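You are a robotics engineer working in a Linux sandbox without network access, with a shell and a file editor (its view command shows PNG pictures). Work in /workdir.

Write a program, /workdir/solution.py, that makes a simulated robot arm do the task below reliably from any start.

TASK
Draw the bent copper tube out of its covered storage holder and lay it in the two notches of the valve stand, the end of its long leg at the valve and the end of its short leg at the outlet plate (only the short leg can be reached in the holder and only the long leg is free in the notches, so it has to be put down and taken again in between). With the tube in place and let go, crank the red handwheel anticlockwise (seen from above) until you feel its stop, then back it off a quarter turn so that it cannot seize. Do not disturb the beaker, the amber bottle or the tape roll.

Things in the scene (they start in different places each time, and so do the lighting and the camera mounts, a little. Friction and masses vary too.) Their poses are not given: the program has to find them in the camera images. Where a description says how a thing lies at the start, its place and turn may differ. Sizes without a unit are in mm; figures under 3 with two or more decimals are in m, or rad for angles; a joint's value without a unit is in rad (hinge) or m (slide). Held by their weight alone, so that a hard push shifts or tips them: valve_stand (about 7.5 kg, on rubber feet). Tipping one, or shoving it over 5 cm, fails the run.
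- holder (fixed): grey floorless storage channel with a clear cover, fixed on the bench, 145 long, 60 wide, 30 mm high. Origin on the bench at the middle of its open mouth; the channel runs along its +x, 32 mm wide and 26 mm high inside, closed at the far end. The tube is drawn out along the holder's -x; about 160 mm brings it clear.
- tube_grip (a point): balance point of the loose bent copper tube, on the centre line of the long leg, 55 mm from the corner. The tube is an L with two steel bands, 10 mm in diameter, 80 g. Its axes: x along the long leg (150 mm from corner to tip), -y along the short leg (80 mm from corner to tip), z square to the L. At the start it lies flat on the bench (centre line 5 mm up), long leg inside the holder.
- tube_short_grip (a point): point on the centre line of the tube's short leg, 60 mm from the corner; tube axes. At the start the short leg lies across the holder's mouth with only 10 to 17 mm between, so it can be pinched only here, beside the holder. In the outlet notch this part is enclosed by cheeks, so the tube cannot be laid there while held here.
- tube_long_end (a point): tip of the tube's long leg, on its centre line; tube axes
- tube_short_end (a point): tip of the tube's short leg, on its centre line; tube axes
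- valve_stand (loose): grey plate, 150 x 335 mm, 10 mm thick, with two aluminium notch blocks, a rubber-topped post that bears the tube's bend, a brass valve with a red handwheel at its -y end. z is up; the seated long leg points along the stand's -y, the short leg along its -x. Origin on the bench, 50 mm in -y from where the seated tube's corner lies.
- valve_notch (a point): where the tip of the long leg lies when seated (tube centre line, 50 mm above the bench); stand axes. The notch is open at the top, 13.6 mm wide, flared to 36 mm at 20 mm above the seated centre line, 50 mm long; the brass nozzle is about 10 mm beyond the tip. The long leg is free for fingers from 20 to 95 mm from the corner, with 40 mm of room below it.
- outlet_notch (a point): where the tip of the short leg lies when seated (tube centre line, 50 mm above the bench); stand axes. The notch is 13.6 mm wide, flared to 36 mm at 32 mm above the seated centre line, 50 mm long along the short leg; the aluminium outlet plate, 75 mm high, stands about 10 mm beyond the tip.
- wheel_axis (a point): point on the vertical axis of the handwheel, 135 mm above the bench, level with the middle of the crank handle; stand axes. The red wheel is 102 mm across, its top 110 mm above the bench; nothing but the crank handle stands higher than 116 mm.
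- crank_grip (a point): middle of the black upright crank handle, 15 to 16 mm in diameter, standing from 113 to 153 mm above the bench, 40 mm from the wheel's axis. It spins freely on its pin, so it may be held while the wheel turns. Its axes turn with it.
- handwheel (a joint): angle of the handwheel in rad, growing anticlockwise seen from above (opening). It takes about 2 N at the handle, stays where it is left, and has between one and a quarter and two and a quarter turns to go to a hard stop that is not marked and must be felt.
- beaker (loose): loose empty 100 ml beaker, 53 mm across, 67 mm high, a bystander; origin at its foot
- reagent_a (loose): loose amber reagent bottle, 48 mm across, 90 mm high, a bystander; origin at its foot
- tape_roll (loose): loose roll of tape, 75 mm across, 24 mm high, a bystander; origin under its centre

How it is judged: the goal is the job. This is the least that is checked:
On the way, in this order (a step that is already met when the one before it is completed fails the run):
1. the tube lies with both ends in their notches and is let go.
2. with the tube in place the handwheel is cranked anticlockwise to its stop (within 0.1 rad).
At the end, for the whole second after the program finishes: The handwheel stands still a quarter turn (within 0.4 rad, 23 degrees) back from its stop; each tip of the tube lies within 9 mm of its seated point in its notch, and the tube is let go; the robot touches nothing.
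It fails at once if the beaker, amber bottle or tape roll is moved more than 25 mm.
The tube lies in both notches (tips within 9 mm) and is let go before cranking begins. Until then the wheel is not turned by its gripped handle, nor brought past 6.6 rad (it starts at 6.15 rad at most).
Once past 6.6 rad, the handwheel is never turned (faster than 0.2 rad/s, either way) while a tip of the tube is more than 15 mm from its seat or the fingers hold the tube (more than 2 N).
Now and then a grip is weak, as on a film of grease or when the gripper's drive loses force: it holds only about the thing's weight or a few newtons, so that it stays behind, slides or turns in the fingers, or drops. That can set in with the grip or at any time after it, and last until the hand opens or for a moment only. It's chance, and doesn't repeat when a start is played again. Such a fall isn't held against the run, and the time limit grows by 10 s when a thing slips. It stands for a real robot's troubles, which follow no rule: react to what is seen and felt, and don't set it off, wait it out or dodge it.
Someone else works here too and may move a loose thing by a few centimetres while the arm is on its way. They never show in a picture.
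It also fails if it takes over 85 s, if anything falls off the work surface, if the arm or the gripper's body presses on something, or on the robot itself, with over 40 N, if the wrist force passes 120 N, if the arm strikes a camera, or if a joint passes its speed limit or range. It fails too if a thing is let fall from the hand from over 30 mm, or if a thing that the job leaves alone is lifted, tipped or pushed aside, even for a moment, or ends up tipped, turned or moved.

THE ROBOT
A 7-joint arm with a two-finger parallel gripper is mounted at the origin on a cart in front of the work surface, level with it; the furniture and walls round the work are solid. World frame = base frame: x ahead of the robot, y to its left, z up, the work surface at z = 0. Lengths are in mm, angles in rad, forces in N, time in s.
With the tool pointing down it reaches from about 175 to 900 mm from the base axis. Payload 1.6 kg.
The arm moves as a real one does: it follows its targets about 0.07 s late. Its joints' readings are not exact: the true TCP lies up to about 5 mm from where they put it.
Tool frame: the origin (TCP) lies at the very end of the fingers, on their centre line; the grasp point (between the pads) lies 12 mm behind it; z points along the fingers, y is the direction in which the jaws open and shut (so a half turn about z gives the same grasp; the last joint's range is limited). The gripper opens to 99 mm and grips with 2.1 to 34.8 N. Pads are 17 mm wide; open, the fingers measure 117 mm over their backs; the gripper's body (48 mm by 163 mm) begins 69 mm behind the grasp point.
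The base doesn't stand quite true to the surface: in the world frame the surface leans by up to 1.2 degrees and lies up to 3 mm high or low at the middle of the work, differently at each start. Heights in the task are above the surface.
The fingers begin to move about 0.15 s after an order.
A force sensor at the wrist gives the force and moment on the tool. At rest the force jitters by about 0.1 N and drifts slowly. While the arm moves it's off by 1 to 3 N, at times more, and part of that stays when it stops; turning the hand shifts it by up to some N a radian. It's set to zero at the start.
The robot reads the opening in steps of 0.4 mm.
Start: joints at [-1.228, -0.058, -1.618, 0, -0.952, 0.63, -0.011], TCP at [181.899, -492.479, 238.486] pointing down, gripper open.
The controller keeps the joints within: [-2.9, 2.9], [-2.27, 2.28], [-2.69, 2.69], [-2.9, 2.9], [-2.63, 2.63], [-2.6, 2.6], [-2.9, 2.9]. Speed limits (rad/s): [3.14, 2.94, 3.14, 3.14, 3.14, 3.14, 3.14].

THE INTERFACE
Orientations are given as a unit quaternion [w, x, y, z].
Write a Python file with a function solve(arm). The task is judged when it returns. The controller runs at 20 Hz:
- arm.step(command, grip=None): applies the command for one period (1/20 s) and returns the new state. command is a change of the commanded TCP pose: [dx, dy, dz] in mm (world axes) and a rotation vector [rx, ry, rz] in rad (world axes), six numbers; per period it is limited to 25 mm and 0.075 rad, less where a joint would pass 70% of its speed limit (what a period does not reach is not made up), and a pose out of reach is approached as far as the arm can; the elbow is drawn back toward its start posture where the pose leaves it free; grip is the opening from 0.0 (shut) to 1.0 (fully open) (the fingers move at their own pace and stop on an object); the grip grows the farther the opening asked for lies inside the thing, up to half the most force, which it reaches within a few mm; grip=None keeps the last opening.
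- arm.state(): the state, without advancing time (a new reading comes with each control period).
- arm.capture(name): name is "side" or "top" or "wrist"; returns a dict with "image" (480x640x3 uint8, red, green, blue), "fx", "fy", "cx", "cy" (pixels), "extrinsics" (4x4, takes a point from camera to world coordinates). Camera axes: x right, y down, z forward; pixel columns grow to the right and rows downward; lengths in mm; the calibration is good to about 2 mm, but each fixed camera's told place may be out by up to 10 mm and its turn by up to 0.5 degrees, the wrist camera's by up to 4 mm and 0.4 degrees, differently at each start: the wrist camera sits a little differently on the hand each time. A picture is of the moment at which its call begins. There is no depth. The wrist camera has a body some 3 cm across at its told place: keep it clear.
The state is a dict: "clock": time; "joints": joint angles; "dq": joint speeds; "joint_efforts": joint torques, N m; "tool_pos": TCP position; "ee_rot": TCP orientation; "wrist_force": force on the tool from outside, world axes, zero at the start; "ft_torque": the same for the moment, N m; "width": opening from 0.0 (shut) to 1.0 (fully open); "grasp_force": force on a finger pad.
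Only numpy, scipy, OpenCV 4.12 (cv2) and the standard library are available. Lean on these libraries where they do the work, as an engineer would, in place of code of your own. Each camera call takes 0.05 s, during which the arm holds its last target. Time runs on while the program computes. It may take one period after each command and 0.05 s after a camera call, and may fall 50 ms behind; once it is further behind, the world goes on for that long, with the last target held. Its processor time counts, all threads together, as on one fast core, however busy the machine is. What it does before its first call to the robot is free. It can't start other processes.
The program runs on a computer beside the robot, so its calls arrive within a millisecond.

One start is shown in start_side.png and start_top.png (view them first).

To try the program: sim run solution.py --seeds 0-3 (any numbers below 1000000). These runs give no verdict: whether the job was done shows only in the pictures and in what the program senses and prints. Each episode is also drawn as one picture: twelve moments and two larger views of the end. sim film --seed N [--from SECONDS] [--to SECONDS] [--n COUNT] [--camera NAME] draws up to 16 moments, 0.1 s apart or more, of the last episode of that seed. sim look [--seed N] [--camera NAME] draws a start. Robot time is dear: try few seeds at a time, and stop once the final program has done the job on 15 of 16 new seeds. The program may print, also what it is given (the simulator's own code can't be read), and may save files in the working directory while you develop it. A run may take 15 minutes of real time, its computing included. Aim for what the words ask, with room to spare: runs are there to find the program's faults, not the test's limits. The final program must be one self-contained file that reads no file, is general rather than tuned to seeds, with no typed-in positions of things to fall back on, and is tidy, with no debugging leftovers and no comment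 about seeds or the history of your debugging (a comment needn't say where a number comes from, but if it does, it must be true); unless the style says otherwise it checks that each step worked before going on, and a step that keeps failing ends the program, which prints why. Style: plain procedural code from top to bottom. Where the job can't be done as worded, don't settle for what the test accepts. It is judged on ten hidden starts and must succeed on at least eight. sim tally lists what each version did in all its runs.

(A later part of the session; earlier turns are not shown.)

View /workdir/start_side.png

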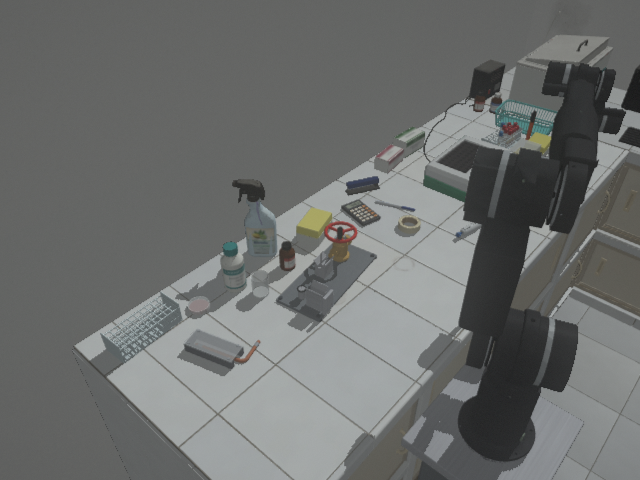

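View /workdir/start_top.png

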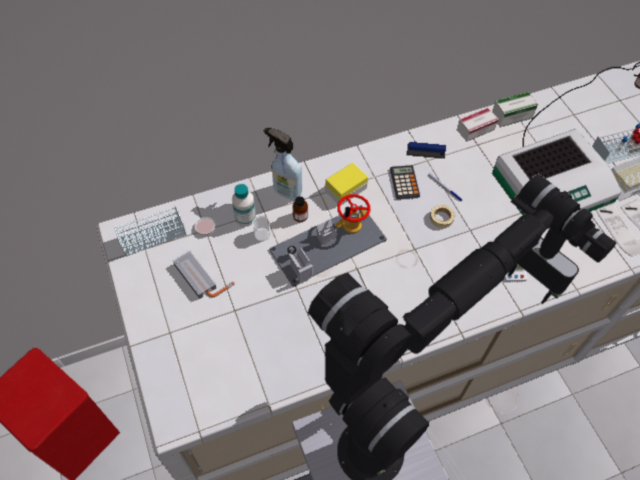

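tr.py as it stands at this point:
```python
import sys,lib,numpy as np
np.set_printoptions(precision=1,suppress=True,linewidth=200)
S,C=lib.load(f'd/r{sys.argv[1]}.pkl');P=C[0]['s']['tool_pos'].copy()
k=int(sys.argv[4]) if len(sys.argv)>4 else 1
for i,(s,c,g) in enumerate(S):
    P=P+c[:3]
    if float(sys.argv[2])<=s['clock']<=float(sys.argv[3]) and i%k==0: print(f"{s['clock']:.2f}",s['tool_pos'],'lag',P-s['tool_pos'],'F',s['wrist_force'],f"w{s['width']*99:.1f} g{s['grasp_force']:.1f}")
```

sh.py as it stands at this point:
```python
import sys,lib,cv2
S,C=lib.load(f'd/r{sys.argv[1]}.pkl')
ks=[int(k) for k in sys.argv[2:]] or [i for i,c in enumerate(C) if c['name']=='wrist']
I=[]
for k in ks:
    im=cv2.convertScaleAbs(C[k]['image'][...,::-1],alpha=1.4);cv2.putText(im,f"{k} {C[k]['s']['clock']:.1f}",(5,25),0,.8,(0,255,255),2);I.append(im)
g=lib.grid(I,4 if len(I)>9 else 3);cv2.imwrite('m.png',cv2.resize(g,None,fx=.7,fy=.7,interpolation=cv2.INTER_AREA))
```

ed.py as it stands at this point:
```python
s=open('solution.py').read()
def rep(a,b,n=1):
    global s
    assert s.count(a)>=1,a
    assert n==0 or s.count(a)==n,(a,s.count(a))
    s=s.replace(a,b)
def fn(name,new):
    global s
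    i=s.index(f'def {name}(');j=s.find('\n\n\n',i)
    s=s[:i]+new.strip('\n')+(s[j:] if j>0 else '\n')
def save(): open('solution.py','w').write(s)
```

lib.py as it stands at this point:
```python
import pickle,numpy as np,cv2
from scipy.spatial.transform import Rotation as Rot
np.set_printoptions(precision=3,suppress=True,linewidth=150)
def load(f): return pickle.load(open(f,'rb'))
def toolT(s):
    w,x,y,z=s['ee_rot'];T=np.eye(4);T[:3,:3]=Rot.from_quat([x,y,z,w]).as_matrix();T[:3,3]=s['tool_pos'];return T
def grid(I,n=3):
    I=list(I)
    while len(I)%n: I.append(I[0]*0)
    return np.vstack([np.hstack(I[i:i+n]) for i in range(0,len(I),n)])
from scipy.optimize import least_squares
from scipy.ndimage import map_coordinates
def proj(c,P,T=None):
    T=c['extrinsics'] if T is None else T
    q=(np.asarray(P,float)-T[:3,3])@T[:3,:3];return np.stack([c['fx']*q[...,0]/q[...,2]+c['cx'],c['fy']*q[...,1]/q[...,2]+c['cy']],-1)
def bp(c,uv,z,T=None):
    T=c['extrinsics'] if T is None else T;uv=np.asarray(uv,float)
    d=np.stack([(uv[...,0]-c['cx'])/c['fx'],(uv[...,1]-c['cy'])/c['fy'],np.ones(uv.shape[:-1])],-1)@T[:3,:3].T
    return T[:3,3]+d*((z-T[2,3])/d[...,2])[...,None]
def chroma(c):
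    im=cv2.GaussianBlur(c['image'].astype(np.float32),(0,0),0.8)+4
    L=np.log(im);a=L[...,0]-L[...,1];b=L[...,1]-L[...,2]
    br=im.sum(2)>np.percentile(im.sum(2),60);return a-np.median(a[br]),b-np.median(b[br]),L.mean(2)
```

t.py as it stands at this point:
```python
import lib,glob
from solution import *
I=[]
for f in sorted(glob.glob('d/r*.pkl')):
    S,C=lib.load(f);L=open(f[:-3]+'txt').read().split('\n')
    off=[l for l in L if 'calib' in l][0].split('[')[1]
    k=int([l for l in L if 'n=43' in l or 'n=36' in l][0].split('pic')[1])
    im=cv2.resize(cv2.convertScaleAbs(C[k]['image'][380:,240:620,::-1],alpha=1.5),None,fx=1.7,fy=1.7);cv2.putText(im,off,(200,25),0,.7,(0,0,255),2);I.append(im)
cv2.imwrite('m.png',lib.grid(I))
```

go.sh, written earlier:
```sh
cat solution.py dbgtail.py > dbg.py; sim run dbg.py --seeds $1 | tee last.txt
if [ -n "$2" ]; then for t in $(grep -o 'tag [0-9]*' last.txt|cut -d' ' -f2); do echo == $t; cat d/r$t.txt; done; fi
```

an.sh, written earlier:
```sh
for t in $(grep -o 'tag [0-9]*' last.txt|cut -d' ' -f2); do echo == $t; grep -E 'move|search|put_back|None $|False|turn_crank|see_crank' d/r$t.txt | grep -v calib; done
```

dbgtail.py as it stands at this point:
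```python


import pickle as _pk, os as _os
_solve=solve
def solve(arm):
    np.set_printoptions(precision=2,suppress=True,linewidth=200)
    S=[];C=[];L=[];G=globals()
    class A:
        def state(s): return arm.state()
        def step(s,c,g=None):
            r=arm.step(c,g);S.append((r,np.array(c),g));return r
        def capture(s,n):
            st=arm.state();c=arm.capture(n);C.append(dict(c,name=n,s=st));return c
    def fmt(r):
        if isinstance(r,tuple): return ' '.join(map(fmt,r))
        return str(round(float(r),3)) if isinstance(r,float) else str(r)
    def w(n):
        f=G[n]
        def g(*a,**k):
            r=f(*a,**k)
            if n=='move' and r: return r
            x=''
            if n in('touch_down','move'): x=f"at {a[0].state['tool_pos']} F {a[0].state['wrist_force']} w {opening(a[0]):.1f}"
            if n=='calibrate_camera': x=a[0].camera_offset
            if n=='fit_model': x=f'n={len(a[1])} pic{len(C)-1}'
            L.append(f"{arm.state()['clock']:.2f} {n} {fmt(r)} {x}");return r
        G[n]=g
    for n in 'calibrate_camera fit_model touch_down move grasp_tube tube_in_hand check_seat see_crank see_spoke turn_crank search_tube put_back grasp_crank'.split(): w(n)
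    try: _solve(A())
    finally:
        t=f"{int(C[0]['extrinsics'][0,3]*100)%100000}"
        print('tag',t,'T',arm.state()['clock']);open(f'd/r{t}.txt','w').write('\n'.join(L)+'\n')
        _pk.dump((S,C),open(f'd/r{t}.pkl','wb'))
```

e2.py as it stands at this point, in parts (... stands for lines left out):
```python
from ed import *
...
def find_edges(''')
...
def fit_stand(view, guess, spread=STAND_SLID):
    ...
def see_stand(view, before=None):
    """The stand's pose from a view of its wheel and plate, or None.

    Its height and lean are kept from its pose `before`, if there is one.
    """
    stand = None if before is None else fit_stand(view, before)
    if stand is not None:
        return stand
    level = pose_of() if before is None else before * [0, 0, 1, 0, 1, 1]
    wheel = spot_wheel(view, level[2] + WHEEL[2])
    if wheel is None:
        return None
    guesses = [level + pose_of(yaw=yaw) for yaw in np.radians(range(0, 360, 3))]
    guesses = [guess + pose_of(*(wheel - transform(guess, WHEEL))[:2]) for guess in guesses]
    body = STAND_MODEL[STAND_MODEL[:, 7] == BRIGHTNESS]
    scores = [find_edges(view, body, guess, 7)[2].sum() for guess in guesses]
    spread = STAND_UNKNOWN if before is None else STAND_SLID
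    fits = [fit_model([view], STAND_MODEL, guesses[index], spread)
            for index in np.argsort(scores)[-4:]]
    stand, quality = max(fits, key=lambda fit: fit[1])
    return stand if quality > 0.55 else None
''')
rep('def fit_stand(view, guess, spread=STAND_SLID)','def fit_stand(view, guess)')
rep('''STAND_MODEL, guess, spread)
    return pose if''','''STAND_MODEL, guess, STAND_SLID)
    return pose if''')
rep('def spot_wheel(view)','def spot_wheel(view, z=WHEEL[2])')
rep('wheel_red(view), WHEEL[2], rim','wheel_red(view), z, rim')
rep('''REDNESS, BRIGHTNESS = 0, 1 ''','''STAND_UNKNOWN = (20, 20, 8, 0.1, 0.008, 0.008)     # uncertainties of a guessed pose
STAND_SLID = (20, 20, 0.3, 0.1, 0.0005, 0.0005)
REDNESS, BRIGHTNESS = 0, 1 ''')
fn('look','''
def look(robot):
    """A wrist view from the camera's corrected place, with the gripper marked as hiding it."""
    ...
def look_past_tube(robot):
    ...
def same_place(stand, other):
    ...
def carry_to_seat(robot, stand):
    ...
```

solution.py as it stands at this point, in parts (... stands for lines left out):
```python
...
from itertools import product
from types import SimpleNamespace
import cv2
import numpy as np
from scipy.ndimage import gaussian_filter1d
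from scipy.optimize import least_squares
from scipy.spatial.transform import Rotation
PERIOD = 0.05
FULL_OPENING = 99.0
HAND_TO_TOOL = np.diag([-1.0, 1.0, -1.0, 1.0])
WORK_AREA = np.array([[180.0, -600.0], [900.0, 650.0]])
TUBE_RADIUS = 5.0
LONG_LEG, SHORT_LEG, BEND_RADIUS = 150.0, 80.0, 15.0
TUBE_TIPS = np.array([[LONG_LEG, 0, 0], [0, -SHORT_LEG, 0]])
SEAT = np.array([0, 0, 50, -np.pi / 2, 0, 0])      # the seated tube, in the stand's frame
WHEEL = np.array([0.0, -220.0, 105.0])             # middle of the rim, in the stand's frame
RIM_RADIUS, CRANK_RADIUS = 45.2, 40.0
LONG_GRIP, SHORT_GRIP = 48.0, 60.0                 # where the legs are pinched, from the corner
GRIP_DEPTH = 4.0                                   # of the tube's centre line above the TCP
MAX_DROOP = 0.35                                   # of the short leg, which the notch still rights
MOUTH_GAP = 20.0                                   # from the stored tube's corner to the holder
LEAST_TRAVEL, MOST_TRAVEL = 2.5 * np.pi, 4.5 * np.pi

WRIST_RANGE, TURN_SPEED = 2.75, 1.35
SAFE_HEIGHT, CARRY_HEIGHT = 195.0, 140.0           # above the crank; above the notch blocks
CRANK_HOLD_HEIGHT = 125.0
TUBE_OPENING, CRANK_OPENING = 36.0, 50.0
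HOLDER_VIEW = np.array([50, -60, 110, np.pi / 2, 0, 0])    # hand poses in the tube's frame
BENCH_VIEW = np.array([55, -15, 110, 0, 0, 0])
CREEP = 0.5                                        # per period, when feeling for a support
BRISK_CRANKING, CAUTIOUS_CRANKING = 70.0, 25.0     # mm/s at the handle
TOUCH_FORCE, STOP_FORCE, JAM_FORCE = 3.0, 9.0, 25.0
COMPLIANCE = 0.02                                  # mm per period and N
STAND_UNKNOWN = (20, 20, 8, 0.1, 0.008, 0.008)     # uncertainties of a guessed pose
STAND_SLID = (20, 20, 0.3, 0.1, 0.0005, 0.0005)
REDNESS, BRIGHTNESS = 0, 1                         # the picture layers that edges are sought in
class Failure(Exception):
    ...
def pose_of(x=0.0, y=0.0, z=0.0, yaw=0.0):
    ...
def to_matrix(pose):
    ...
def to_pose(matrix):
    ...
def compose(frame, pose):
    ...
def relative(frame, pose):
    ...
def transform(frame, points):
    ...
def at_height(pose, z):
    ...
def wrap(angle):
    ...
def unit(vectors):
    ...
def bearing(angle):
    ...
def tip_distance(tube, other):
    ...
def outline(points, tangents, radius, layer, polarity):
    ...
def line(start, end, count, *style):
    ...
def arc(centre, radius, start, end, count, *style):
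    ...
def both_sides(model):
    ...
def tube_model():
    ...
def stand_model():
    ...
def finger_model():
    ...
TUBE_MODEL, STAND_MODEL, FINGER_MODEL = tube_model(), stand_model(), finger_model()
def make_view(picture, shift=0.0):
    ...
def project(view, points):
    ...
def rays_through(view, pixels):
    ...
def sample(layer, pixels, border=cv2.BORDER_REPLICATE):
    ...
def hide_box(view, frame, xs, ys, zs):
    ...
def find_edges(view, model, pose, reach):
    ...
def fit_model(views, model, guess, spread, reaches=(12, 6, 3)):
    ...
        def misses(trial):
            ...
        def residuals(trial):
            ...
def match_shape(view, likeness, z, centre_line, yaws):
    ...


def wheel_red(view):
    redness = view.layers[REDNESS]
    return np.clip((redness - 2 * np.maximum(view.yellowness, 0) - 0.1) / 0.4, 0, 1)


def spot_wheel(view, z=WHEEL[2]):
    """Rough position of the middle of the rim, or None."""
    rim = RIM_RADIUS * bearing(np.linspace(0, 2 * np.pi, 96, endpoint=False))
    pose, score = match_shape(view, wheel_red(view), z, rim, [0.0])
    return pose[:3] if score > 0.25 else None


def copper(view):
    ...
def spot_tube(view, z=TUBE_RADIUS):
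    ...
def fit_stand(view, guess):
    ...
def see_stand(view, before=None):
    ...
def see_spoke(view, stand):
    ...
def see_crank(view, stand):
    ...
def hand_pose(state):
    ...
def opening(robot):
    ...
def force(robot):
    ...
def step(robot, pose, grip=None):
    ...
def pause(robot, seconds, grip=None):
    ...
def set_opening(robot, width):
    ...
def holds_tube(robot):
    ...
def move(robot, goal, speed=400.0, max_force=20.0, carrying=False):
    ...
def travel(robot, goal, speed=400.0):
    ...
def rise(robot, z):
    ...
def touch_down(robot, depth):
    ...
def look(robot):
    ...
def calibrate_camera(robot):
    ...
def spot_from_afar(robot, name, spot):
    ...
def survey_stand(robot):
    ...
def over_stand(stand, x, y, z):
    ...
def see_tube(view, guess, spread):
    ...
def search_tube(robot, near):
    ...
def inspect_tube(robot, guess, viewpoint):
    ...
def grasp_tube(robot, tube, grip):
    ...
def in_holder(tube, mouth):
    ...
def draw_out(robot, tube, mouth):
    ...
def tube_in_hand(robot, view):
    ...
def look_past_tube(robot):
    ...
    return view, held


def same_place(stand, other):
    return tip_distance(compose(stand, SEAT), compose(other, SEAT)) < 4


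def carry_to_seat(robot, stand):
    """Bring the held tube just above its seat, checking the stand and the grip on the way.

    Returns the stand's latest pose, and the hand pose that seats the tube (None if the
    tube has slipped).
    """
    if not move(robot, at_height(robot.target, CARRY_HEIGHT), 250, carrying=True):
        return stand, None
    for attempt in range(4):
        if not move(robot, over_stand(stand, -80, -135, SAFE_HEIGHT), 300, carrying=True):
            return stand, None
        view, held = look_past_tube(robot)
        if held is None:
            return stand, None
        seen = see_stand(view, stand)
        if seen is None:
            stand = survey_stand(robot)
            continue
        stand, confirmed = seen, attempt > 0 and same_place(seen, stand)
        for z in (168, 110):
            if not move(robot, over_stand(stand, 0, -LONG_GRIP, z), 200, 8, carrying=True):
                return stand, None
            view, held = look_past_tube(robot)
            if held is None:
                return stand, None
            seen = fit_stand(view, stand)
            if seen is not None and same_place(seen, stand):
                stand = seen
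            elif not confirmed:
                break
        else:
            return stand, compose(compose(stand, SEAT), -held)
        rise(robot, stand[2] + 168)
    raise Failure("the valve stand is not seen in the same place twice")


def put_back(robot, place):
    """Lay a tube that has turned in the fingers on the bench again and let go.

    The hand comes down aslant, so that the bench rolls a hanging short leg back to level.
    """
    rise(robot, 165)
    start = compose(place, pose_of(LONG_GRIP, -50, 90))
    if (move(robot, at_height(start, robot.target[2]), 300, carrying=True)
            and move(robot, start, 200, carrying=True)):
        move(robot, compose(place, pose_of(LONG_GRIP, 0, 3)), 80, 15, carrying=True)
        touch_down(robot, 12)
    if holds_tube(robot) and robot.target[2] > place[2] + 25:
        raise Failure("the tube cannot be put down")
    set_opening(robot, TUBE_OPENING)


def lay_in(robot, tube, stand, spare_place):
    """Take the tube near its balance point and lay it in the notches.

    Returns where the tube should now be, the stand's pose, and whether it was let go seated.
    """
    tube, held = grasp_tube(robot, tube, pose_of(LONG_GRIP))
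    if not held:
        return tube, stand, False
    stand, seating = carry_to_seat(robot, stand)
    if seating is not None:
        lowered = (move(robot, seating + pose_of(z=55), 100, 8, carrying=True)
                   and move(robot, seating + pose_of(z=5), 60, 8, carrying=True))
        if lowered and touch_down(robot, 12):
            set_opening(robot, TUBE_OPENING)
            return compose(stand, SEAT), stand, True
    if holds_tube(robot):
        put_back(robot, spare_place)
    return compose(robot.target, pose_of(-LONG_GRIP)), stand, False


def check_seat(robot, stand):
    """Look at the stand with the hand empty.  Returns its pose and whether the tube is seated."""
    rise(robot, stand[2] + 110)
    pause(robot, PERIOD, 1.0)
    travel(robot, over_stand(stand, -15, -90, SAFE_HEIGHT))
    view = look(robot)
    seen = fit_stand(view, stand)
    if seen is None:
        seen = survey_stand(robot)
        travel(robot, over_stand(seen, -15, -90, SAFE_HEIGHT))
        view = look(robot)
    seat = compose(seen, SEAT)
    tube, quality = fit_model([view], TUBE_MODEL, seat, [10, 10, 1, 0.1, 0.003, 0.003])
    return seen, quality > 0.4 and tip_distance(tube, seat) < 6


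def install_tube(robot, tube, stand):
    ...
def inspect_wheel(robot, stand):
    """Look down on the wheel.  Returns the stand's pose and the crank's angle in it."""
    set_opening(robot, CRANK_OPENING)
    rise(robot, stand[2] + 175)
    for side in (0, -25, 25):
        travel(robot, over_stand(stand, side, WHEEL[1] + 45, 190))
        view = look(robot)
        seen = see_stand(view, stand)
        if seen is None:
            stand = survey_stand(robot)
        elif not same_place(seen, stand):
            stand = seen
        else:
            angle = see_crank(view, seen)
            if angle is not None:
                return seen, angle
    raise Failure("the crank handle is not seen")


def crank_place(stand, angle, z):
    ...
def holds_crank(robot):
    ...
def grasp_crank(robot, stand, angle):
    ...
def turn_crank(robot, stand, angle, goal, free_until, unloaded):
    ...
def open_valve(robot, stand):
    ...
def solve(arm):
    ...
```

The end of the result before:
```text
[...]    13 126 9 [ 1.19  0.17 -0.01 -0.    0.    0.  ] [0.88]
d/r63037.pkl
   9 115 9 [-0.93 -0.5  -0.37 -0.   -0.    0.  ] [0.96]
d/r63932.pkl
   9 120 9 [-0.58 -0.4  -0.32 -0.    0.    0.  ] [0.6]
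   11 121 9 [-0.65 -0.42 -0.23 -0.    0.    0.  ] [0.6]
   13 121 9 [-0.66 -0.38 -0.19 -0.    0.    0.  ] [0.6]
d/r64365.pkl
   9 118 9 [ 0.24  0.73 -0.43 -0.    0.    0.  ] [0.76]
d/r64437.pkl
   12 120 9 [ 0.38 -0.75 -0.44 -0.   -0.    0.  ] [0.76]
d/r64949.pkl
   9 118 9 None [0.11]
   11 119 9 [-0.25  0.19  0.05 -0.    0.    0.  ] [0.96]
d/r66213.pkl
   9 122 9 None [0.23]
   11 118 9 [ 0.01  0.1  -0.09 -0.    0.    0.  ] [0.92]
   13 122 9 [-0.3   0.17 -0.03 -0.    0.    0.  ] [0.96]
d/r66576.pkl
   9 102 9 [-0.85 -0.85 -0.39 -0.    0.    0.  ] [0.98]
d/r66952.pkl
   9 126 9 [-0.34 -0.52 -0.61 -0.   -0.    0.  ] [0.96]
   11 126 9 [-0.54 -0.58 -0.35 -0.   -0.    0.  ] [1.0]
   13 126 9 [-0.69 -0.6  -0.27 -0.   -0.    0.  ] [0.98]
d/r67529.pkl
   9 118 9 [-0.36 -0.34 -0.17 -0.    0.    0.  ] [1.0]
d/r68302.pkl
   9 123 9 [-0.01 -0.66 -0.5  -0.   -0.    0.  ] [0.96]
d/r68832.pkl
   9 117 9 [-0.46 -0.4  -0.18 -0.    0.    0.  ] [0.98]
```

```bash
cd /workdir; bash go.sh 5,9,11 | grep -v drawn; bash an.sh
python3 - <<'E'
s=open('/workdir/dbgtail.py').read()
s=s.replace('''            r=arm.step(c,g);''','''            st=arm.state()
            if g is not None: K['g']=g
            if FAULT and not K['done'] and st['grasp_force']>10 and FAULT[0](st,K): K['done']=1;K['n']=FAULT[1];L.append(f"{st['clock']:.2f} move INJECT {st['tool_pos']}")
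            K['held']=K['held']+1 if st['grasp_force']>10 else 0
            if K['held']==1: K['grips']+=1
            if K['n']>0: K['n']-=1;g=FAULT[2]/99 if K['n'] else K['g']
            r=arm.step(c,g);''').replace("S=[];C=[]","K=dict(done=0,n=0,g=1,held=0,grips=0);S=[];C=[]").replace("_solve=solve","_solve=solve\nFAULT=None\n#F")
open('/workdir/dbgtail.py','w').write(s)
E
cat > inj.sh <<'E'
# seed cond steps width
cat solution.py dbgtail.py | sed "s/^#F/FAULT=(lambda s,K: $2,$3,$4)/" > inj_$1.py; sim run inj_$1.py --seeds $1 > inj_$1.txt; grep -v '^1 run' inj_$1.txt
t=$(grep -o 'tag [0-9]*' inj_$1.txt|cut -d' ' -f2); grep -E 'move|search|put_back|None $|False|turn_crank|see_crank' d/r$t.txt | grep -v calib
E
bash inj.sh 20 "K['grips']==1 and K['held']==20" 8 20
bash inj.sh 21 "K['grips']==2 and K['held']==50" 6 20
bash inj.sh 22 "K['grips']==2 and K['held']>60 and s['tool_pos'][2]<180" 6 20
bash inj.sh 23 "K['grips']==3 and K['held']==60" 12 30
```

```text
seed 5: ran (42.83 s, 0.33 s of it while the program computed)
  peaks (forces smoothed over 0.04 s; joint_speed as a share of its limit): {'wrist_N': 13.0, 'joint_speed': 0.4}
  printed:
    Done: the tube is seated and the valve is open, a quarter turn off its stop.
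    tag 63932 T 41.4833
seed 9: ran (48.78 s, 0.57 s of it while the program computed)
  peaks (forces smoothed over 0.04 s; joint_speed as a share of its limit): {'wrist_N': 12.59, 'joint_speed': 0.43}; upsets: ['valve_stand was moved 22 mm at 19.3 s']
  printed:
    Done: the tube is seated and the valve is open, a quarter turn off its stop.
    tag 66213 T 47.475
seed 11: ran (42.71 s, 0.41 s of it while the program computed)
  peaks (forces smoothed over 0.04 s; joint_speed as a share of its limit): {'wrist_N': 14.15, 'joint_speed': 0.42}
  printed:
    Done: the tube is seated and the valve is open, a quarter turn off its stop.
    tag 62421 T 41.4083
3 run
== 63932
24.83 see_crank 2.461 
37.53 turn_crank 14.003 stop 
39.08 turn_crank 12.427 goal 
40.68 see_crank 6.109 
== 66213
27.68 see_crank 0.524 
43.52 turn_crank 14.002 stop 
45.08 turn_crank 12.427 goal 
46.67 see_crank 6.109 
== 62421
26.26 see_crank 3.482 
37.46 turn_crank 14.014 stop 
39.01 turn_crank 12.427 goal 
40.61 see_crank 6.117 
seed 20: ran (52.43 s, 0.88 s of it while the program computed)
  peaks (forces smoothed over 0.04 s; joint_speed as a share of its limit): {'wrist_N': 11.46, 'joint_speed': 0.42}; upsets: ['valve_stand was moved 26 mm at 3.0 s']
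  printed:
    Done: the tube is seated and the valve is open, a quarter turn off its stop.
    tag 64831 T 51.1333
seed 20 drawn, picture: /workdir/pics/film_21_20.png
8.95 move INJECT [438.19 326.59  -2.52]
9.60 move False at [363.97 335.05  -0.41] F [ 0.91 -2.18  6.52] w 2.1
15.75 move False at [417.91 387.63  45.45] F [-1.35 -1.46 -0.36] w 1.8
18.88 search_tube [370.55 398.42  -4.31   6.08  -0.03  -0.01] 
33.58 see_crank 1.859 
47.18 turn_crank 14.005 stop 
48.73 turn_crank 12.427 goal 
50.33 see_crank 6.117 
seed 21: ran (25.5 s, 2.05 s of it while the program computed)
  peaks (forces smoothed over 0.04 s; joint_speed as a share of its limit): {'wrist_N': 10.34, 'joint_speed': 0.42}
  printed:
    Stopped: the tube is lost.
    tag 69231 T 24.2
seed 21 drawn, picture: /workdir/pics/film_22_21.png
17.55 move INJECT [395.37 -96.55 184.55]
18.10 move False at [ 393.92 -225.43  198.39] F [-0.07 -1.23  0.19] w 1.8
seed 22: ran (50.84 s, 0.74 s of it while the program computed)
  peaks (forces smoothed over 0.04 s; joint_speed as a share of its limit): {'wrist_N': 13.01, 'joint_speed': 0.44}
  printed:
    Done: the tube is seated and the valve is open, a quarter turn off its stop.
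    tag 67611 T 49.475
seed 22 drawn, picture: /workdir/pics/film_23_22.png
16.11 move False at [368.65 309.23  48.93] F [-0.29 -0.8   0.69] w 1.4
19.18 search_tube [323.2  291.32   0.67   0.39  -0.01   0.  ] 
33.08 see_crank 2.653 
45.52 turn_crank 14.005 stop 
47.08 turn_crank 12.427 goal 
48.67 see_crank 6.109 
seed 23: ran (50.07 s, 0.37 s of it while the program computed)
  peaks (forces smoothed over 0.04 s; joint_speed as a share of its limit): {'wrist_N': 14.15, 'joint_speed': 0.4}; upsets: ['valve_stand was moved 27 mm at 2.8 s']
  printed:
    Done: the tube is seated and the valve is open, a quarter turn off its stop.
    tag 63286 T 48.7667
seed 23 drawn, picture: /workdir/pics/film_24_23.png
25.82 see_crank 0.785 
30.42 move INJECT [ 539.44 -193.61  126.88]
30.62 turn_crank 5.958 regrip 
32.12 see_crank 5.777 
44.82 turn_crank 14.008 stop 
46.37 turn_crank 12.427 goal 
47.97 see_crank 6.109
```

```bash
cd /workdir; tail -32 d/r69231.txt;  awk '$1>13 && $1<27' d/r67611.txt; python3 tr.py 64831 15.3 15.8;python3 tr.py 67611 15.7 16.2; python3 sh.py 69231 8 9 10 11 12
```

View /workdir/m.png

```text
0.58 fit_model [ 181.2  -492.38  238.07   -1.22    0.      0.  ] 1.0 n=72 pic1
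0.58 calibrate_camera None [-0.11  0.66 -0.24]
2.03 fit_model [ 540.75 -181.31    0.84    5.54    0.01   -0.02] 0.813 n=252 pic3
2.03 fit_model [ 540.77 -181.34    0.85    5.54    0.01   -0.02] 0.841 n=252 pic3
2.09 fit_model [ 540.77 -181.36    0.82    5.54    0.01   -0.02] 0.804 n=252 pic3
2.09 fit_model [ 540.77 -181.36    0.92    5.54    0.01   -0.02] 0.813 n=252 pic3
4.69 fit_model [534.   273.     5.     6.02   0.     0.  ] 0.0 n=121 pic4
4.75 fit_model [511.85 264.04   1.89   6.05  -0.    -0.  ] 1.0 n=121 pic4
5.60 fit_model [512.21 263.18   1.43   6.05   0.    -0.01] 1.0 n=121 pic5
7.10 touch_down True at [498.53 204.49  -0.53] F [-2.05 -0.78  8.42] w 36.0
7.45 grasp_tube [512.21 263.18   1.43   6.05   0.    -0.01] True 
9.55 touch_down True at [342.47 242.02   3.04] F [-1.94 -0.71  8.5 ] w 9.3
12.25 fit_model [355.49 301.61   4.9    6.05   0.    -0.01] 1.0 n=121 pic6
13.00 fit_model [355.57 301.46   5.38   6.05   0.    -0.01] 1.0 n=121 pic7
14.75 touch_down True at [402.44 289.92   0.18] F [-1.83 -0.51  8.66] w 36.0
15.10 grasp_tube [355.57 301.46   5.38   6.05   0.    -0.01] True 
17.55 move INJECT [395.37 -96.55 184.55]
18.10 move False at [ 393.92 -225.43  198.39] F [-0.07 -1.23  0.19] w 1.8
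23.87 fit_model [ 737.5  -106.03   82.14    1.6    -0.16    0.68] 0.352 n=121 pic13
23.87 fit_model [ 738.45 -102.63   74.94    1.6    -0.02    0.55] 0.271 n=121 pic13
13.71 fit_model [324.33 290.82   1.     0.41  -0.    -0.01] 1.0 n=121 pic7
15.36 touch_down True at [368.58 309.52  -3.24] F [-1.03 -1.44 10.31] w 36.0
15.71 grasp_tube [324.33 290.82   1.     0.41  -0.    -0.01] True 
16.11 move False at [368.65 309.23  48.93] F [-0.29 -0.8   0.69] w 1.4
19.18 fit_model [323.18 291.32   0.56   0.39  -0.01  -0.  ] 0.896 n=121 pic9
19.18 fit_model [323.2  291.32   0.67   0.39  -0.01   0.  ] 0.91 n=121 pic9
19.18 fit_model [323.19 291.35   0.48   0.39  -0.01  -0.  ] 0.896 n=121 pic9
19.18 fit_model [323.19 291.33   0.57   0.4   -0.01   0.  ] 0.896 n=121 pic9
19.18 search_tube [323.2  291.32   0.67   0.39  -0.01   0.  ] 
20.77 fit_model [323.34 290.41   1.22   0.4   -0.01  -0.  ] 1.0 n=121 pic10
22.52 touch_down True at [367.74 308.57  -3.24] F [-1.43 -1.31 10.01] w 36.0
22.88 grasp_tube [323.34 290.41   1.22   0.4   -0.01  -0.  ] True 
26.12 fit_model [ 496.67 -161.08  195.89   -1.8    -0.     -0.  ] 1.0 n=45 pic11
26.12 tube_in_hand [-47.95   0.     4.     0.     0.     0.  ] 
26.12 fit_model [592.65 -95.66  -3.33   6.05   0.01  -0.01] 0.769 n=252 pic11
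15.30 [417.8 387.8  -7.9] lag [-0.2  0.4 -0.1] F [-1.3 -1.1  0.1] w9.3 g17.5
15.35 [417.8 387.8  -7.9] lag [-0.2  0.4 -0.1] F [-0.7 -0.7  0.2] w9.3 g17.4
15.40 [417.7 387.7  -7.9] lag [-0.1  0.5  1.9] F [-0.4 -0.6 -0.8] w9.3 g17.4
15.45 [417.1 387.1  -7.1] lag [0.5 1.1 5.3] F [-0.6 -0.6 -1.4] w9.3 g17.4
15.50 [416.3 386.2  -4.6] lag [1.3 2.  9. ] F [-1.  -0.5 -1.6] w9.3 g17.4
15.55 [416.1 385.7   0.5] lag [ 1.6  2.5 12.1] F [-0.8 -0.5 -2.3] w9.3 g17.4
15.60 [416.2 385.9   8.4] lag [ 1.4  2.3 14.5] F [-1.2 -0.8 -2.2] w9.3 g17.4
15.65 [416.5 386.3  18.9] lag [ 1.1  1.9 16.3] F [-0.  -1.1 -2.5] w9.3 g17.4
15.70 [417.1 386.9  31.6] lag [ 0.5  1.3 15.9] F [-0.6 -1.3 -1.2] w4.6 g0.0
15.75 [417.9 387.6  45.5] lag [-0.3  0.6 14.4] F [-1.3 -1.5 -0.4] w1.8 g0.0
15.80 [419.  388.6  58.8] lag [-1.4 -0.4  1.1] F [-1.2 -1.1  1.5] w0.7 g0.0
15.71 [368.5 309.5  -2.3] lag [-0.2  0.4 -0.1] F [ 0.4 -0.1  0. ] w9.3 g17.4
15.76 [368.4 309.4  -2.3] lag [-0.1  0.5  1.8] F [ 0.5 -0.  -0.7] w9.3 g17.4
15.81 [367.7 308.7  -1.6] lag [0.7 1.2 5. ] F [ 0.6 -0.1 -1.6] w9.3 g17.4
15.86 [366.8 308.    0.9] lag [1.5 1.9 8.5] F [ 0.1  0.1 -1.3] w9.3 g12.9
15.91 [366.5 307.7   5.9] lag [ 1.8  2.2 11.4] F [ 0.6  0.1 -1.5] w9.6 g11.2
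15.96 [366.8 307.7  13.6] lag [ 1.6  2.2 13.6] F [ 0.1 -0.4 -1.4] w9.6 g11.0
16.01 [367.2 308.1  23.7] lag [ 1.1  1.8 15.4] F [ 0.3  0.2 -1.3] w9.3 g11.0
16.06 [367.9 308.6  35.8] lag [ 0.5  1.3 15.1] F [-0.2  0.2  0.1] w3.6 g0.0
16.11 [368.6 309.2  48.9] lag [-0.3  0.7 13.9] F [-0.3 -0.8  0.7] w1.4 g0.0
16.16 [369.7 310.1  61.5] lag [-1.3 -0.2  1.3] F [-1.  -0.7  2.2] w0.4 g0.0
```

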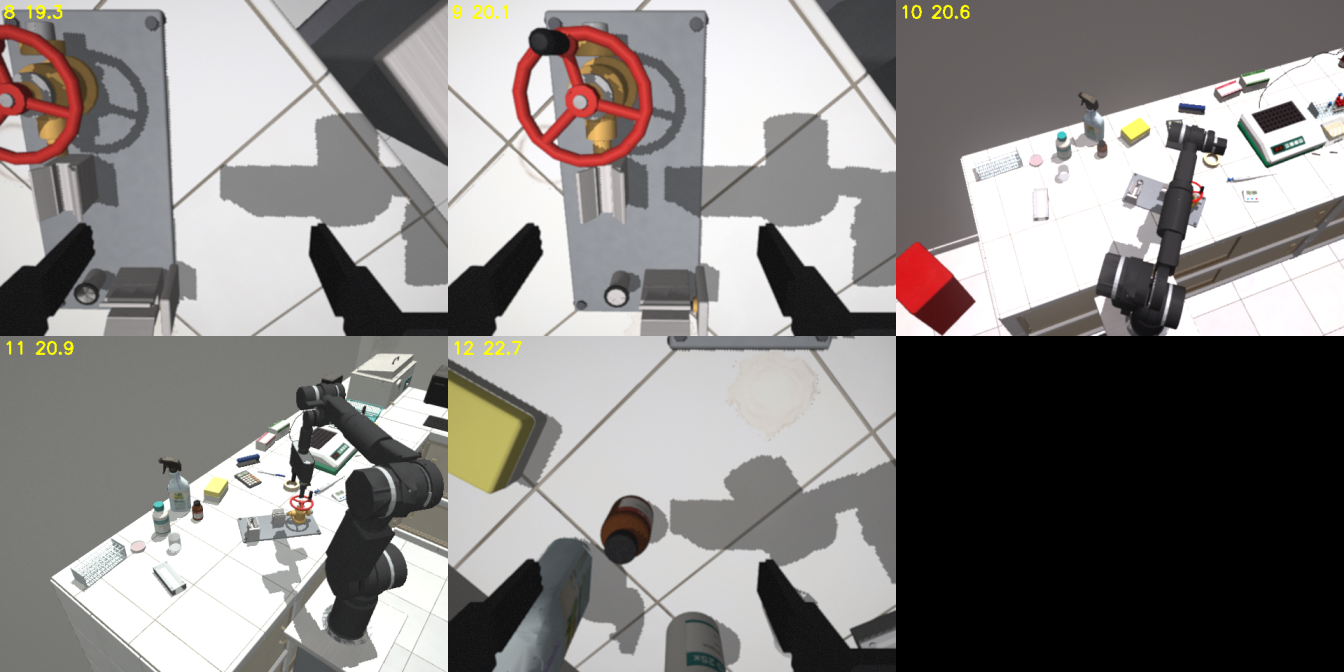

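```bash
cd /workdir; sim film --seed 21 --from 17.4 --to 19.6 --n 12 --camera side; python3 sh.py 69231 10 11; python3 -c "
import cv2,lib
S,C=lib.load('d/r69231.pkl');cv2.imwrite('m.png',cv2.resize(lib.grid([C[k]['image'][100:400,200:600,::-1] for k in (10,11)],2),None,fx=2.3,fy=2.3))"; ls -t pics | head -2
```

View /workdir/m.png

```text
picture: /workdir/pics/part_1_21.png
part_1_21.png
film_24_23.png
```

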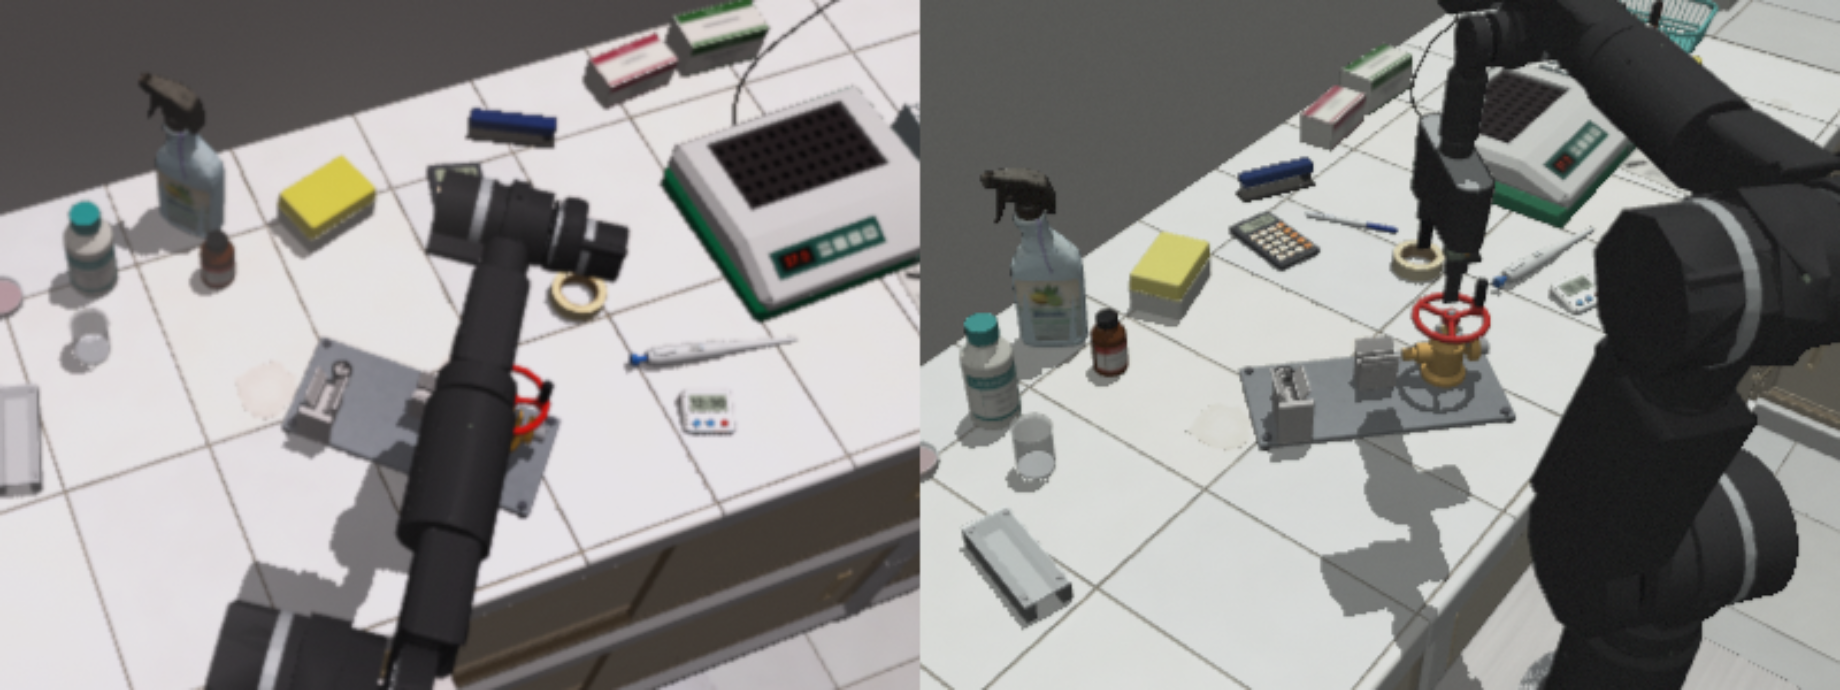

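View /workdir/pics/part_1_21.png

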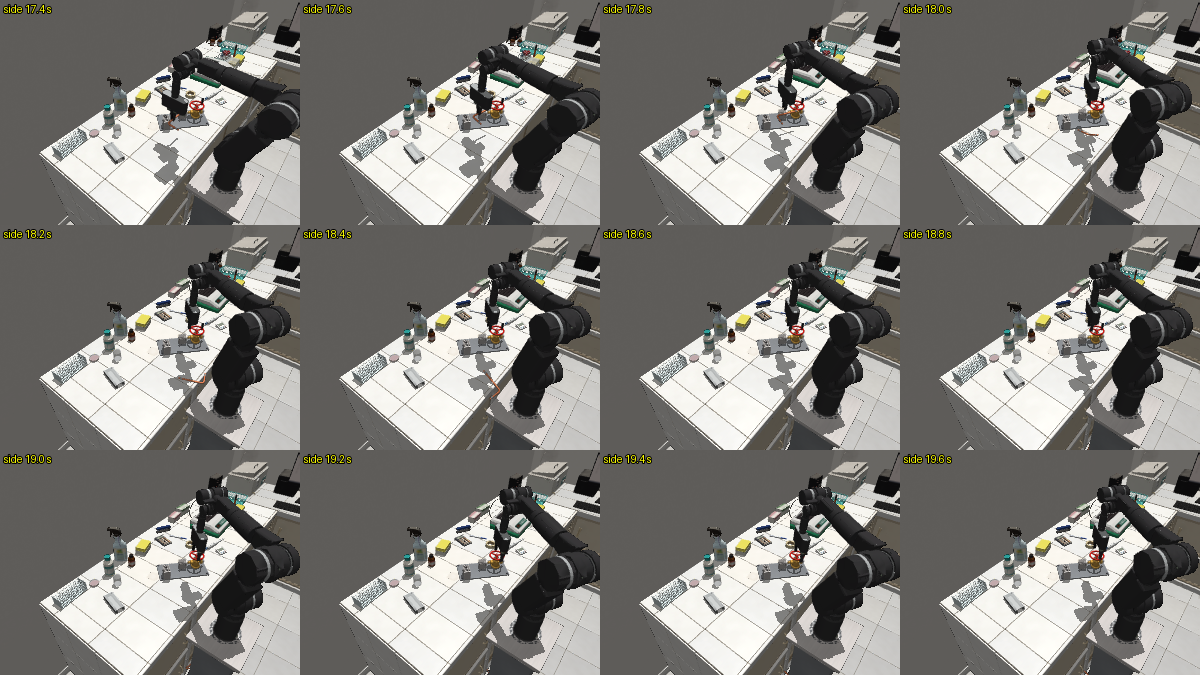

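```bash
cd /workdir; cat > e4.py <<'E'
from ed import *
rep('SAFE_HEIGHT, CARRY_HEIGHT = 195.0, 140.0           # above the crank; above the notch blocks','SAFE_HEIGHT, CARRY_HEIGHT = 195.0, 114.0           # clear of the crank; of notches and bystanders')
fn('fit_stand','''
def best_stand(view, guesses, spread):
    """Fit the stand from the most promising guesses.  Returns the best pose, or None."""
    scores = [find_edges(view, STAND_MODEL, guess, 7)[2].sum() for guess in guesses]
    fits = [fit_model([view], STAND_MODEL, guesses[index], spread)
            for index in np.argsort(scores)[-4:]]
    stand, quality = max(fits, key=lambda fit: fit[1])
    return stand if quality > 0.58 else None


def track_stand(view, before):
    """The stand's pose, where it was `before` or slid by a few centimetres; or None."""
    stand, quality = fit_model([view], STAND_MODEL, before, STAND_SLID)
    if quality > 0.58:
        return stand
    slides = np.arange(-42, 43, 6)
    return best_stand(view, [before + pose_of(x, y) for x in slides for y in slides], STAND_SLID)
''')
fn('see_stand','''
def see_stand(view):
    """The stand's pose from a view of its wheel and plate, or None."""
    wheel = spot_wheel(view)
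    if wheel is None:
        return None
    guesses = [compose(pose_of(*wheel, yaw), pose_of(*-WHEEL))
               for yaw in np.radians(range(0, 360, 3))]
    return best_stand(view, guesses, STAND_UNKNOWN)
''')
rep('def spot_wheel(view, z=WHEEL[2])','def spot_wheel(view)')
rep('wheel_red(view), z, rim','wheel_red(view), WHEEL[2], rim')
rep('seen = see_stand(view, stand)\n        if seen is None:\n            stand = survey_stand(robot)\n        elif','seen = track_stand(view, stand)\n        if seen is None:\n            stand = survey_stand(robot)\n        elif')
rep('''    seen = fit_stand(view, stand)
    if seen is None:
        seen = survey''','''    seen = track_stand(view, stand)
    if seen is None:
        seen = survey''')
fn('carry_to_seat','''
def carry_to_seat(robot, stand):
    """Bring the held tube just above its seat, checking the stand and the grip on the way.

    It is carried low, so that it does not bounce far if it slips.  Returns the stand's
    latest pose, and the hand pose that seats the tube (None if the tube has slipped).
    """
    lifted = at_height(robot.target, stand[2] + CARRY_HEIGHT)
    if not move(robot, lifted, 200, carrying=True) or look_past_tube(robot)[1] is None:
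        return stand, None
    surveyed = False
    for attempt in range(5):
        x, y = (0, -LONG_GRIP) if attempt else (-55, -15)    # first a stop short of the wheel
        if not move(robot, over_stand(stand, x, y, CARRY_HEIGHT), 250, 12, carrying=True):
            return stand, None
        view, held = look_past_tube(robot)
        if held is None:
            return stand, None
        seen = track_stand(view, stand)
        if seen is None and not surveyed:
            stand, surveyed = survey_stand(robot), True
            travel(robot, over_stand(stand, 0, -LONG_GRIP, SAFE_HEIGHT))
            continue
        seen = stand if seen is None else seen
        if attempt and same_place(seen, stand):
            return seen, compose(compose(seen, SEAT), -held)
        stand = seen
    raise Failure("the valve stand is not seen in the same place twice")
''')
rep('''        lowered = (move(robot, seating + pose_of(z=55), 100, 8, carrying=True)
''','''        lowered = (move(robot, seating + pose_of(z=55), 60, 8, carrying=True)
''')
rep('    rise(robot, 165)\n','    rise(robot, 170)\n')
save()
E
python3 e4.py; cat > t.py <<'E'
import lib,glob
from solution import *
np.set_printoptions(precision=2,suppress=True,linewidth=200)
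Y=np.radians(range(0,360,5))
rim = RIM_RADIUS * bearing(np.linspace(0, 2 * np.pi, 96, endpoint=False))
for f in sorted(glob.glob('d/r*.pkl')):
    S,C=lib.load(f);v=make_view(C[0]);cp=copper(v)
    p,s=match_shape(v,cp,5,TUBE_MODEL[:,:3],Y)
    u=project(v,transform(p,[50,-20,0]));cv2.circle(cp,tuple(u.astype(int).tolist()),45,0,-1)
    p2,s2=match_shape(v,cp,5,TUBE_MODEL[:,:3],Y)
    r=wheel_red(v);w,s3=match_shape(v,r,105,rim,[0.]);cv2.circle(r,tuple(project(v,w[:3]).astype(int).tolist()),30,0,-1);w2,s4=match_shape(v,r,105,rim,[0.])
    print(f,p[[0,1,3]],round(s,2),p2[:2],round(s2,2),'wheel',round(s3,2),round(s4,2))
E
python3 t.py; bash go.sh 24-27 v | grep -vE 'drawn|n=121|n=45|spoke|n=72|pic3'
```

```text
d/r61848.pkl [498.   195.     6.11] 0.52 [ 462. -258.] 0.3 wheel 0.79 0.05
d/r62421.pkl [474.   381.     0.17] 0.48 [ 516. -288.] 0.33 wheel 0.83 0.05
d/r63037.pkl [444.   336.     6.02] 0.52 [ 540. -252.] 0.32 wheel 0.86 0.05
d/r63286.pkl [600.   279.     5.67] 0.46 [ 516. -177.] 0.36 wheel 0.79 0.05
d/r63932.pkl [546.   240.     5.67] 0.5 [ 543. -306.] 0.35 wheel 0.82 0.05
d/r64365.pkl [495.  237.    6.2] 0.48 [ 552. -174.] 0.29 wheel 0.87 0.05
d/r64437.pkl [591.   348.     6.11] 0.48 [ 411. -213.] 0.33 wheel 0.76 0.04
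d/r64831.pkl [522.  369.    6.2] 0.51 [ 729. -159.] 0.27 wheel 0.9 0.05
d/r64949.pkl [564.   315.     6.11] 0.51 [ 510. -324.] 0.42 wheel 0.69 0.04
d/r66213.pkl [492.   291.     0.17] 0.5 [ 567. -216.] 0.3 wheel 0.85 0.05
d/r66576.pkl [510.   375.     0.09] 0.5 [ 630. -315.] 0.34 wheel 0.81 0.05
d/r66952.pkl [594.   339.     6.02] 0.54 [ 519. -171.] 0.28 wheel 0.87 0.04
d/r67529.pkl [528.  312.    6.2] 0.52 [ 516. -372.] 0.29 wheel 0.86 0.05
d/r67611.pkl [474.   345.     0.44] 0.5 [ 534. -357.] 0.36 wheel 0.78 0.04
d/r68302.pkl [501.  285.    6.2] 0.5 [ 579. -273.] 0.34 wheel 0.86 0.05
d/r68832.pkl [579.   279.     5.76] 0.47 [ 672. -177.] 0.35 wheel 0.87 0.05
d/r69231.pkl [534.   273.     6.02] 0.5 [ 456. -327.] 0.29 wheel 0.84 0.04
seed 24: ran (40.13 s, 0.53 s of it while the program computed)
  peaks (forces smoothed over 0.04 s; joint_speed as a share of its limit): {'wrist_N': 12.79, 'joint_speed': 0.41}; upsets: ['valve_stand was moved 35 mm at 3.0 s']
  printed:
    Done: the tube is seated and the valve is open, a quarter turn off its stop.
    tag 63757 T 38.825
seed 25: ran (42.73 s, 0.43 s of it while the program computed)
  peaks (forces smoothed over 0.04 s; joint_speed as a share of its limit): {'wrist_N': 11.1, 'joint_speed': 0.42}
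  printed:
    Done: the tube is seated and the valve is open, a quarter turn off its stop.
    tag 66933 T 41.4333
seed 26: ran (39.67 s, 0.67 s of it while the program computed)
  peaks (forces smoothed over 0.04 s; joint_speed as a share of its limit): {'wrist_N': 13.78, 'joint_speed': 0.41}
  printed:
    Done: the tube is seated and the valve is open, a quarter turn off its stop.
    tag 64318 T 38.3167
seed 27: ran (40.44 s, 0.64 s of it while the program computed)
  peaks (forces smoothed over 0.04 s; joint_speed as a share of its limit): {'wrist_N': 12.73, 'joint_speed': 0.43}; upsets: ['valve_stand was moved 32 mm at 2.9 s']
  printed:
    Done: the tube is seated and the valve is open, a quarter turn off its stop.
    tag 63006 T 39.1417
4 run
== 63757
0.55 calibrate_camera None [-1.79 -2.67  2.01]
7.31 touch_down True at [514.92 348.01   5.34] F [-0.77 -1.61  8.35] w 36.0
7.66 grasp_tube [533.22 405.45   9.06   5.97  -0.01   0.  ] True 
10.16 touch_down True at [362.06 397.6    4.99] F [-0.66 -1.87  9.01] w 9.3
15.31 touch_down True at [425.85 440.91   5.89] F [-1.69 -2.09  8.63] w 36.0
15.66 grasp_tube [380.08 456.13   9.05   5.97  -0.01   0.01] True 
16.66 tube_in_hand [-48.23   0.     4.     0.     0.     0.  ] 
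19.51 tube_in_hand [-48.34   0.     4.     0.     0.     0.  ] 
19.51 fit_model [ 597.26 -137.58   -2.06   -0.34   -0.01    0.02] 0.156 n=252 pic9
19.57 fit_model [ 561.35 -148.21   -2.39   -0.31   -0.01    0.02] 0.926 n=252 pic9
19.57 fit_model [ 561.36 -148.23   -2.38   -0.31   -0.01    0.02] 0.929 n=252 pic9
19.57 fit_model [ 561.36 -148.22   -2.38   -0.31   -0.01    0.02] 0.926 n=252 pic9
19.57 fit_model [ 561.35 -148.22   -2.39   -0.31   -0.01    0.02] 0.963 n=252 pic9
20.38 tube_in_hand [-48.33   0.     4.     0.     0.     0.  ] 
20.38 fit_model [ 561.75 -148.31   -2.89   -0.31   -0.01    0.02] 0.92 n=252 pic10
22.52 touch_down True at [ 546.67 -195.51   42.58] F [-0.58  1.44  6.84] w 9.3
24.38 fit_model [ 562.47 -147.92   -3.01   -0.31   -0.01    0.02] 0.842 n=252 pic11
24.38 check_seat [ 562.47 -147.92   -3.01   -0.31   -0.01    0.02] True 
25.68 fit_model [ 563.19 -147.73   -2.9    -0.31   -0.01    0.02] 0.865 n=252 pic12
25.68 see_crank 4.739 
27.52 grasp_crank [0.25 0.55 0.08] 
34.88 turn_crank 14.004 stop 
36.42 turn_crank 12.427 goal 
38.02 fit_model [ 563.25 -147.77   -2.92   -0.31   -0.01    0.02] 0.862 n=252 pic14
38.02 see_crank 6.126 
38.83 fit_model [ 562.5  -147.9    -3.13   -0.31   -0.01    0.02] 0.882 n=252 pic15
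38.83 check_seat [ 562.5  -147.9    -3.13   -0.31   -0.01    0.02] True 
== 66933
0.57 calibrate_camera None [ 2.91 -2.12  0.18]
6.98 touch_down True at [566.78 138.51  -1.78] F [-1.39 -0.32  8.26] w 36.0
7.33 grasp_tube [582.73 196.65  -0.1    6.01   0.    -0.  ] True 
9.48 touch_down True at [411.61 182.43   1.46] F [-1.49  0.13  8.35] w 9.3
14.68 touch_down True at [473.9  227.81  -0.99] F [-1.92 -0.16  9.18] w 36.0
15.03 grasp_tube [427.52 241.38   3.96   6.01  -0.    -0.  ] True 
16.08 tube_in_hand [-48.06   0.     4.     0.     0.     0.  ] 
18.23 tube_in_hand [-48.14   0.     4.     0.     0.     0.  ] 
18.23 fit_model [ 467.9  -161.59    1.72   -0.05    0.01   -0.01] 0.919 n=252 pic9
18.93 tube_in_hand [-48.14   0.     4.     0.     0.     0.  ] 
18.93 fit_model [ 468.25 -161.56    1.25   -0.05    0.01   -0.01] 0.949 n=252 pic10
21.13 touch_down True at [ 466.76 -209.91   47.53] F [-0.99  1.32  7.49] w 9.3
22.98 fit_model [ 469.3  -161.02    1.15   -0.05    0.01   -0.01] 0.868 n=252 pic11
22.98 check_seat [ 469.3  -161.02    1.15   -0.05    0.01   -0.01] True 
24.28 fit_model [ 469.92 -160.75    1.5    -0.05    0.01   -0.01] 0.802 n=252 pic12
24.28 see_crank 2.094 
25.93 grasp_crank [-0.2   0.06  0.07] 
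37.48 turn_crank 13.995 stop 
39.03 turn_crank 12.427 goal 
40.63 fit_model [ 470.   -160.77    1.65   -0.05    0.01   -0.01] 0.817 n=252 pic14
40.63 see_crank 6.117 
41.43 fit_model [ 469.26 -161.1     1.36   -0.05    0.01   -0.01] 0.842 n=252 pic15
41.43 check_seat [ 469.26 -161.1     1.36   -0.05    0.01   -0.01] True 
== 64318
0.67 calibrate_camera None [ 4.22 -0.45 -0.65]
7.22 touch_down True at [507.08 287.83  -6.  ] F [-1.59 -0.88  8.7 ] w 36.0
7.57 grasp_tube [530.97 342.9   -2.84   5.87  -0.    -0.  ] True 
9.97 touch_down True at [359.78 352.72  -5.87] F [-0.55 -0.1   8.72] w 10.0
15.22 touch_down True at [426.83 389.44  -6.5 ] F [-1.48 -0.8   8.1 ] w 36.0
15.57 grasp_tube [382.82 408.95  -1.69   5.87  -0.    -0.01] True 
16.62 tube_in_hand [-47.76   0.     4.     0.     0.     0.  ] 
19.12 tube_in_hand [-47.82   0.     4.     0.     0.     0.  ] 
19.12 fit_model [ 545.09 -101.22   -3.29   -0.28    0.     -0.  ] 0.921 n=252 pic9
19.92 tube_in_hand [-47.73   0.     4.     0.     0.     0.  ] 
19.92 fit_model [ 545.8  -100.76   -3.73   -0.28    0.     -0.  ] 0.889 n=252 pic10
22.07 touch_down True at [ 533.06 -146.69   42.14] F [ 0.02 -0.12  2.28] w 9.3
23.92 fit_model [ 546.73 -100.28   -4.27   -0.28    0.     -0.  ] 0.855 n=252 pic11
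23.92 check_seat [ 546.73 -100.28   -4.27   -0.28    0.     -0.  ] True 
25.22 fit_model [ 548.29 -100.05   -3.69   -0.28    0.     -0.  ] 0.82 n=252 pic12
25.22 see_crank 4.826 
27.12 grasp_crank [-0.06 -0.08  0.06] 
34.37 turn_crank 14.021 stop 
35.92 turn_crank 12.427 goal 
37.52 fit_model [ 548.05 -100.24   -3.68   -0.28    0.     -0.  ] 0.833 n=252 pic14
37.52 see_crank 6.117 
38.32 fit_model [ 546.89 -100.45   -4.06   -0.28    0.     -0.  ] 0.829 n=252 pic15
38.32 check_seat [ 546.89 -100.45   -4.06   -0.28    0.     -0.  ] True 
== 63006
0.56 calibrate_camera None [1.13 2.9  2.04]
7.64 touch_down True at [574.81 216.89   4.02] F [-2.64  0.27  8.38] w 36.0
7.99 grasp_tube [575.02 277.05   8.22  -0.    -0.01   0.  ] True 
10.54 touch_down True at [414.78 217.65   2.68] F [-2.98 -0.16  9.61] w 9.3
15.69 touch_down True at [462.37 277.44   3.63] F [-2.37 -0.43  9.74] w 36.0
16.04 grasp_tube [414.25 277.86   7.1   -0.01  -0.01   0.  ] True 
17.04 tube_in_hand [-48.38   0.     4.     0.     0.     0.  ] 
19.44 tube_in_hand [-48.11   0.     4.     0.     0.     0.  ] 
19.44 fit_model [ 521.75 -170.     -2.2     0.11   -0.01    0.01] 0.0 n=252 pic9
19.54 fit_model [ 493.47 -147.14   -2.53    0.11   -0.01    0.01] 0.462 n=252 pic9
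19.54 fit_model [ 494.4  -152.37   -2.41    0.11   -0.01    0.01] 0.897 n=252 pic9
19.54 fit_model [ 494.37 -152.38   -2.4     0.11   -0.01    0.01] 0.897 n=252 pic9
19.54 fit_model [ 494.4  -152.36   -2.38    0.11   -0.01    0.01] 0.897 n=252 pic9
20.09 tube_in_hand [-48.35   0.     4.     0.     0.     0.  ] 
20.09 fit_model [ 494.29 -152.57   -2.51    0.11   -0.01    0.01] 0.759 n=252 pic10
22.19 touch_down True at [ 499.44 -201.48   43.56] F [-1.69  0.46  8.09] w 9.3
24.04 fit_model [ 494.4  -152.05   -2.55    0.11   -0.01    0.01] 0.789 n=252 pic11
24.04 check_seat [ 494.4  -152.05   -2.55    0.11   -0.01    0.01] True 
25.34 fit_model [ 495.13 -151.84   -2.33    0.11   -0.01    0.01] 0.865 n=252 pic12
25.34 see_crank 4.372 
27.24 grasp_crank [-0.26 -0.25 -0.11] 
35.19 turn_crank 14.013 stop 
36.74 turn_crank 12.427 goal 
38.34 fit_model [ 495.18 -151.83   -2.32    0.11   -0.01    0.01] 0.835 n=252 pic14
38.34 see_crank 6.126 
39.14 fit_model [ 494.37 -152.     -2.42    0.11   -0.01    0.01] 0.816 n=252 pic15
39.14 check_seat [ 494.37 -152.     -2.42    0.11   -0.01    0.01] True
```

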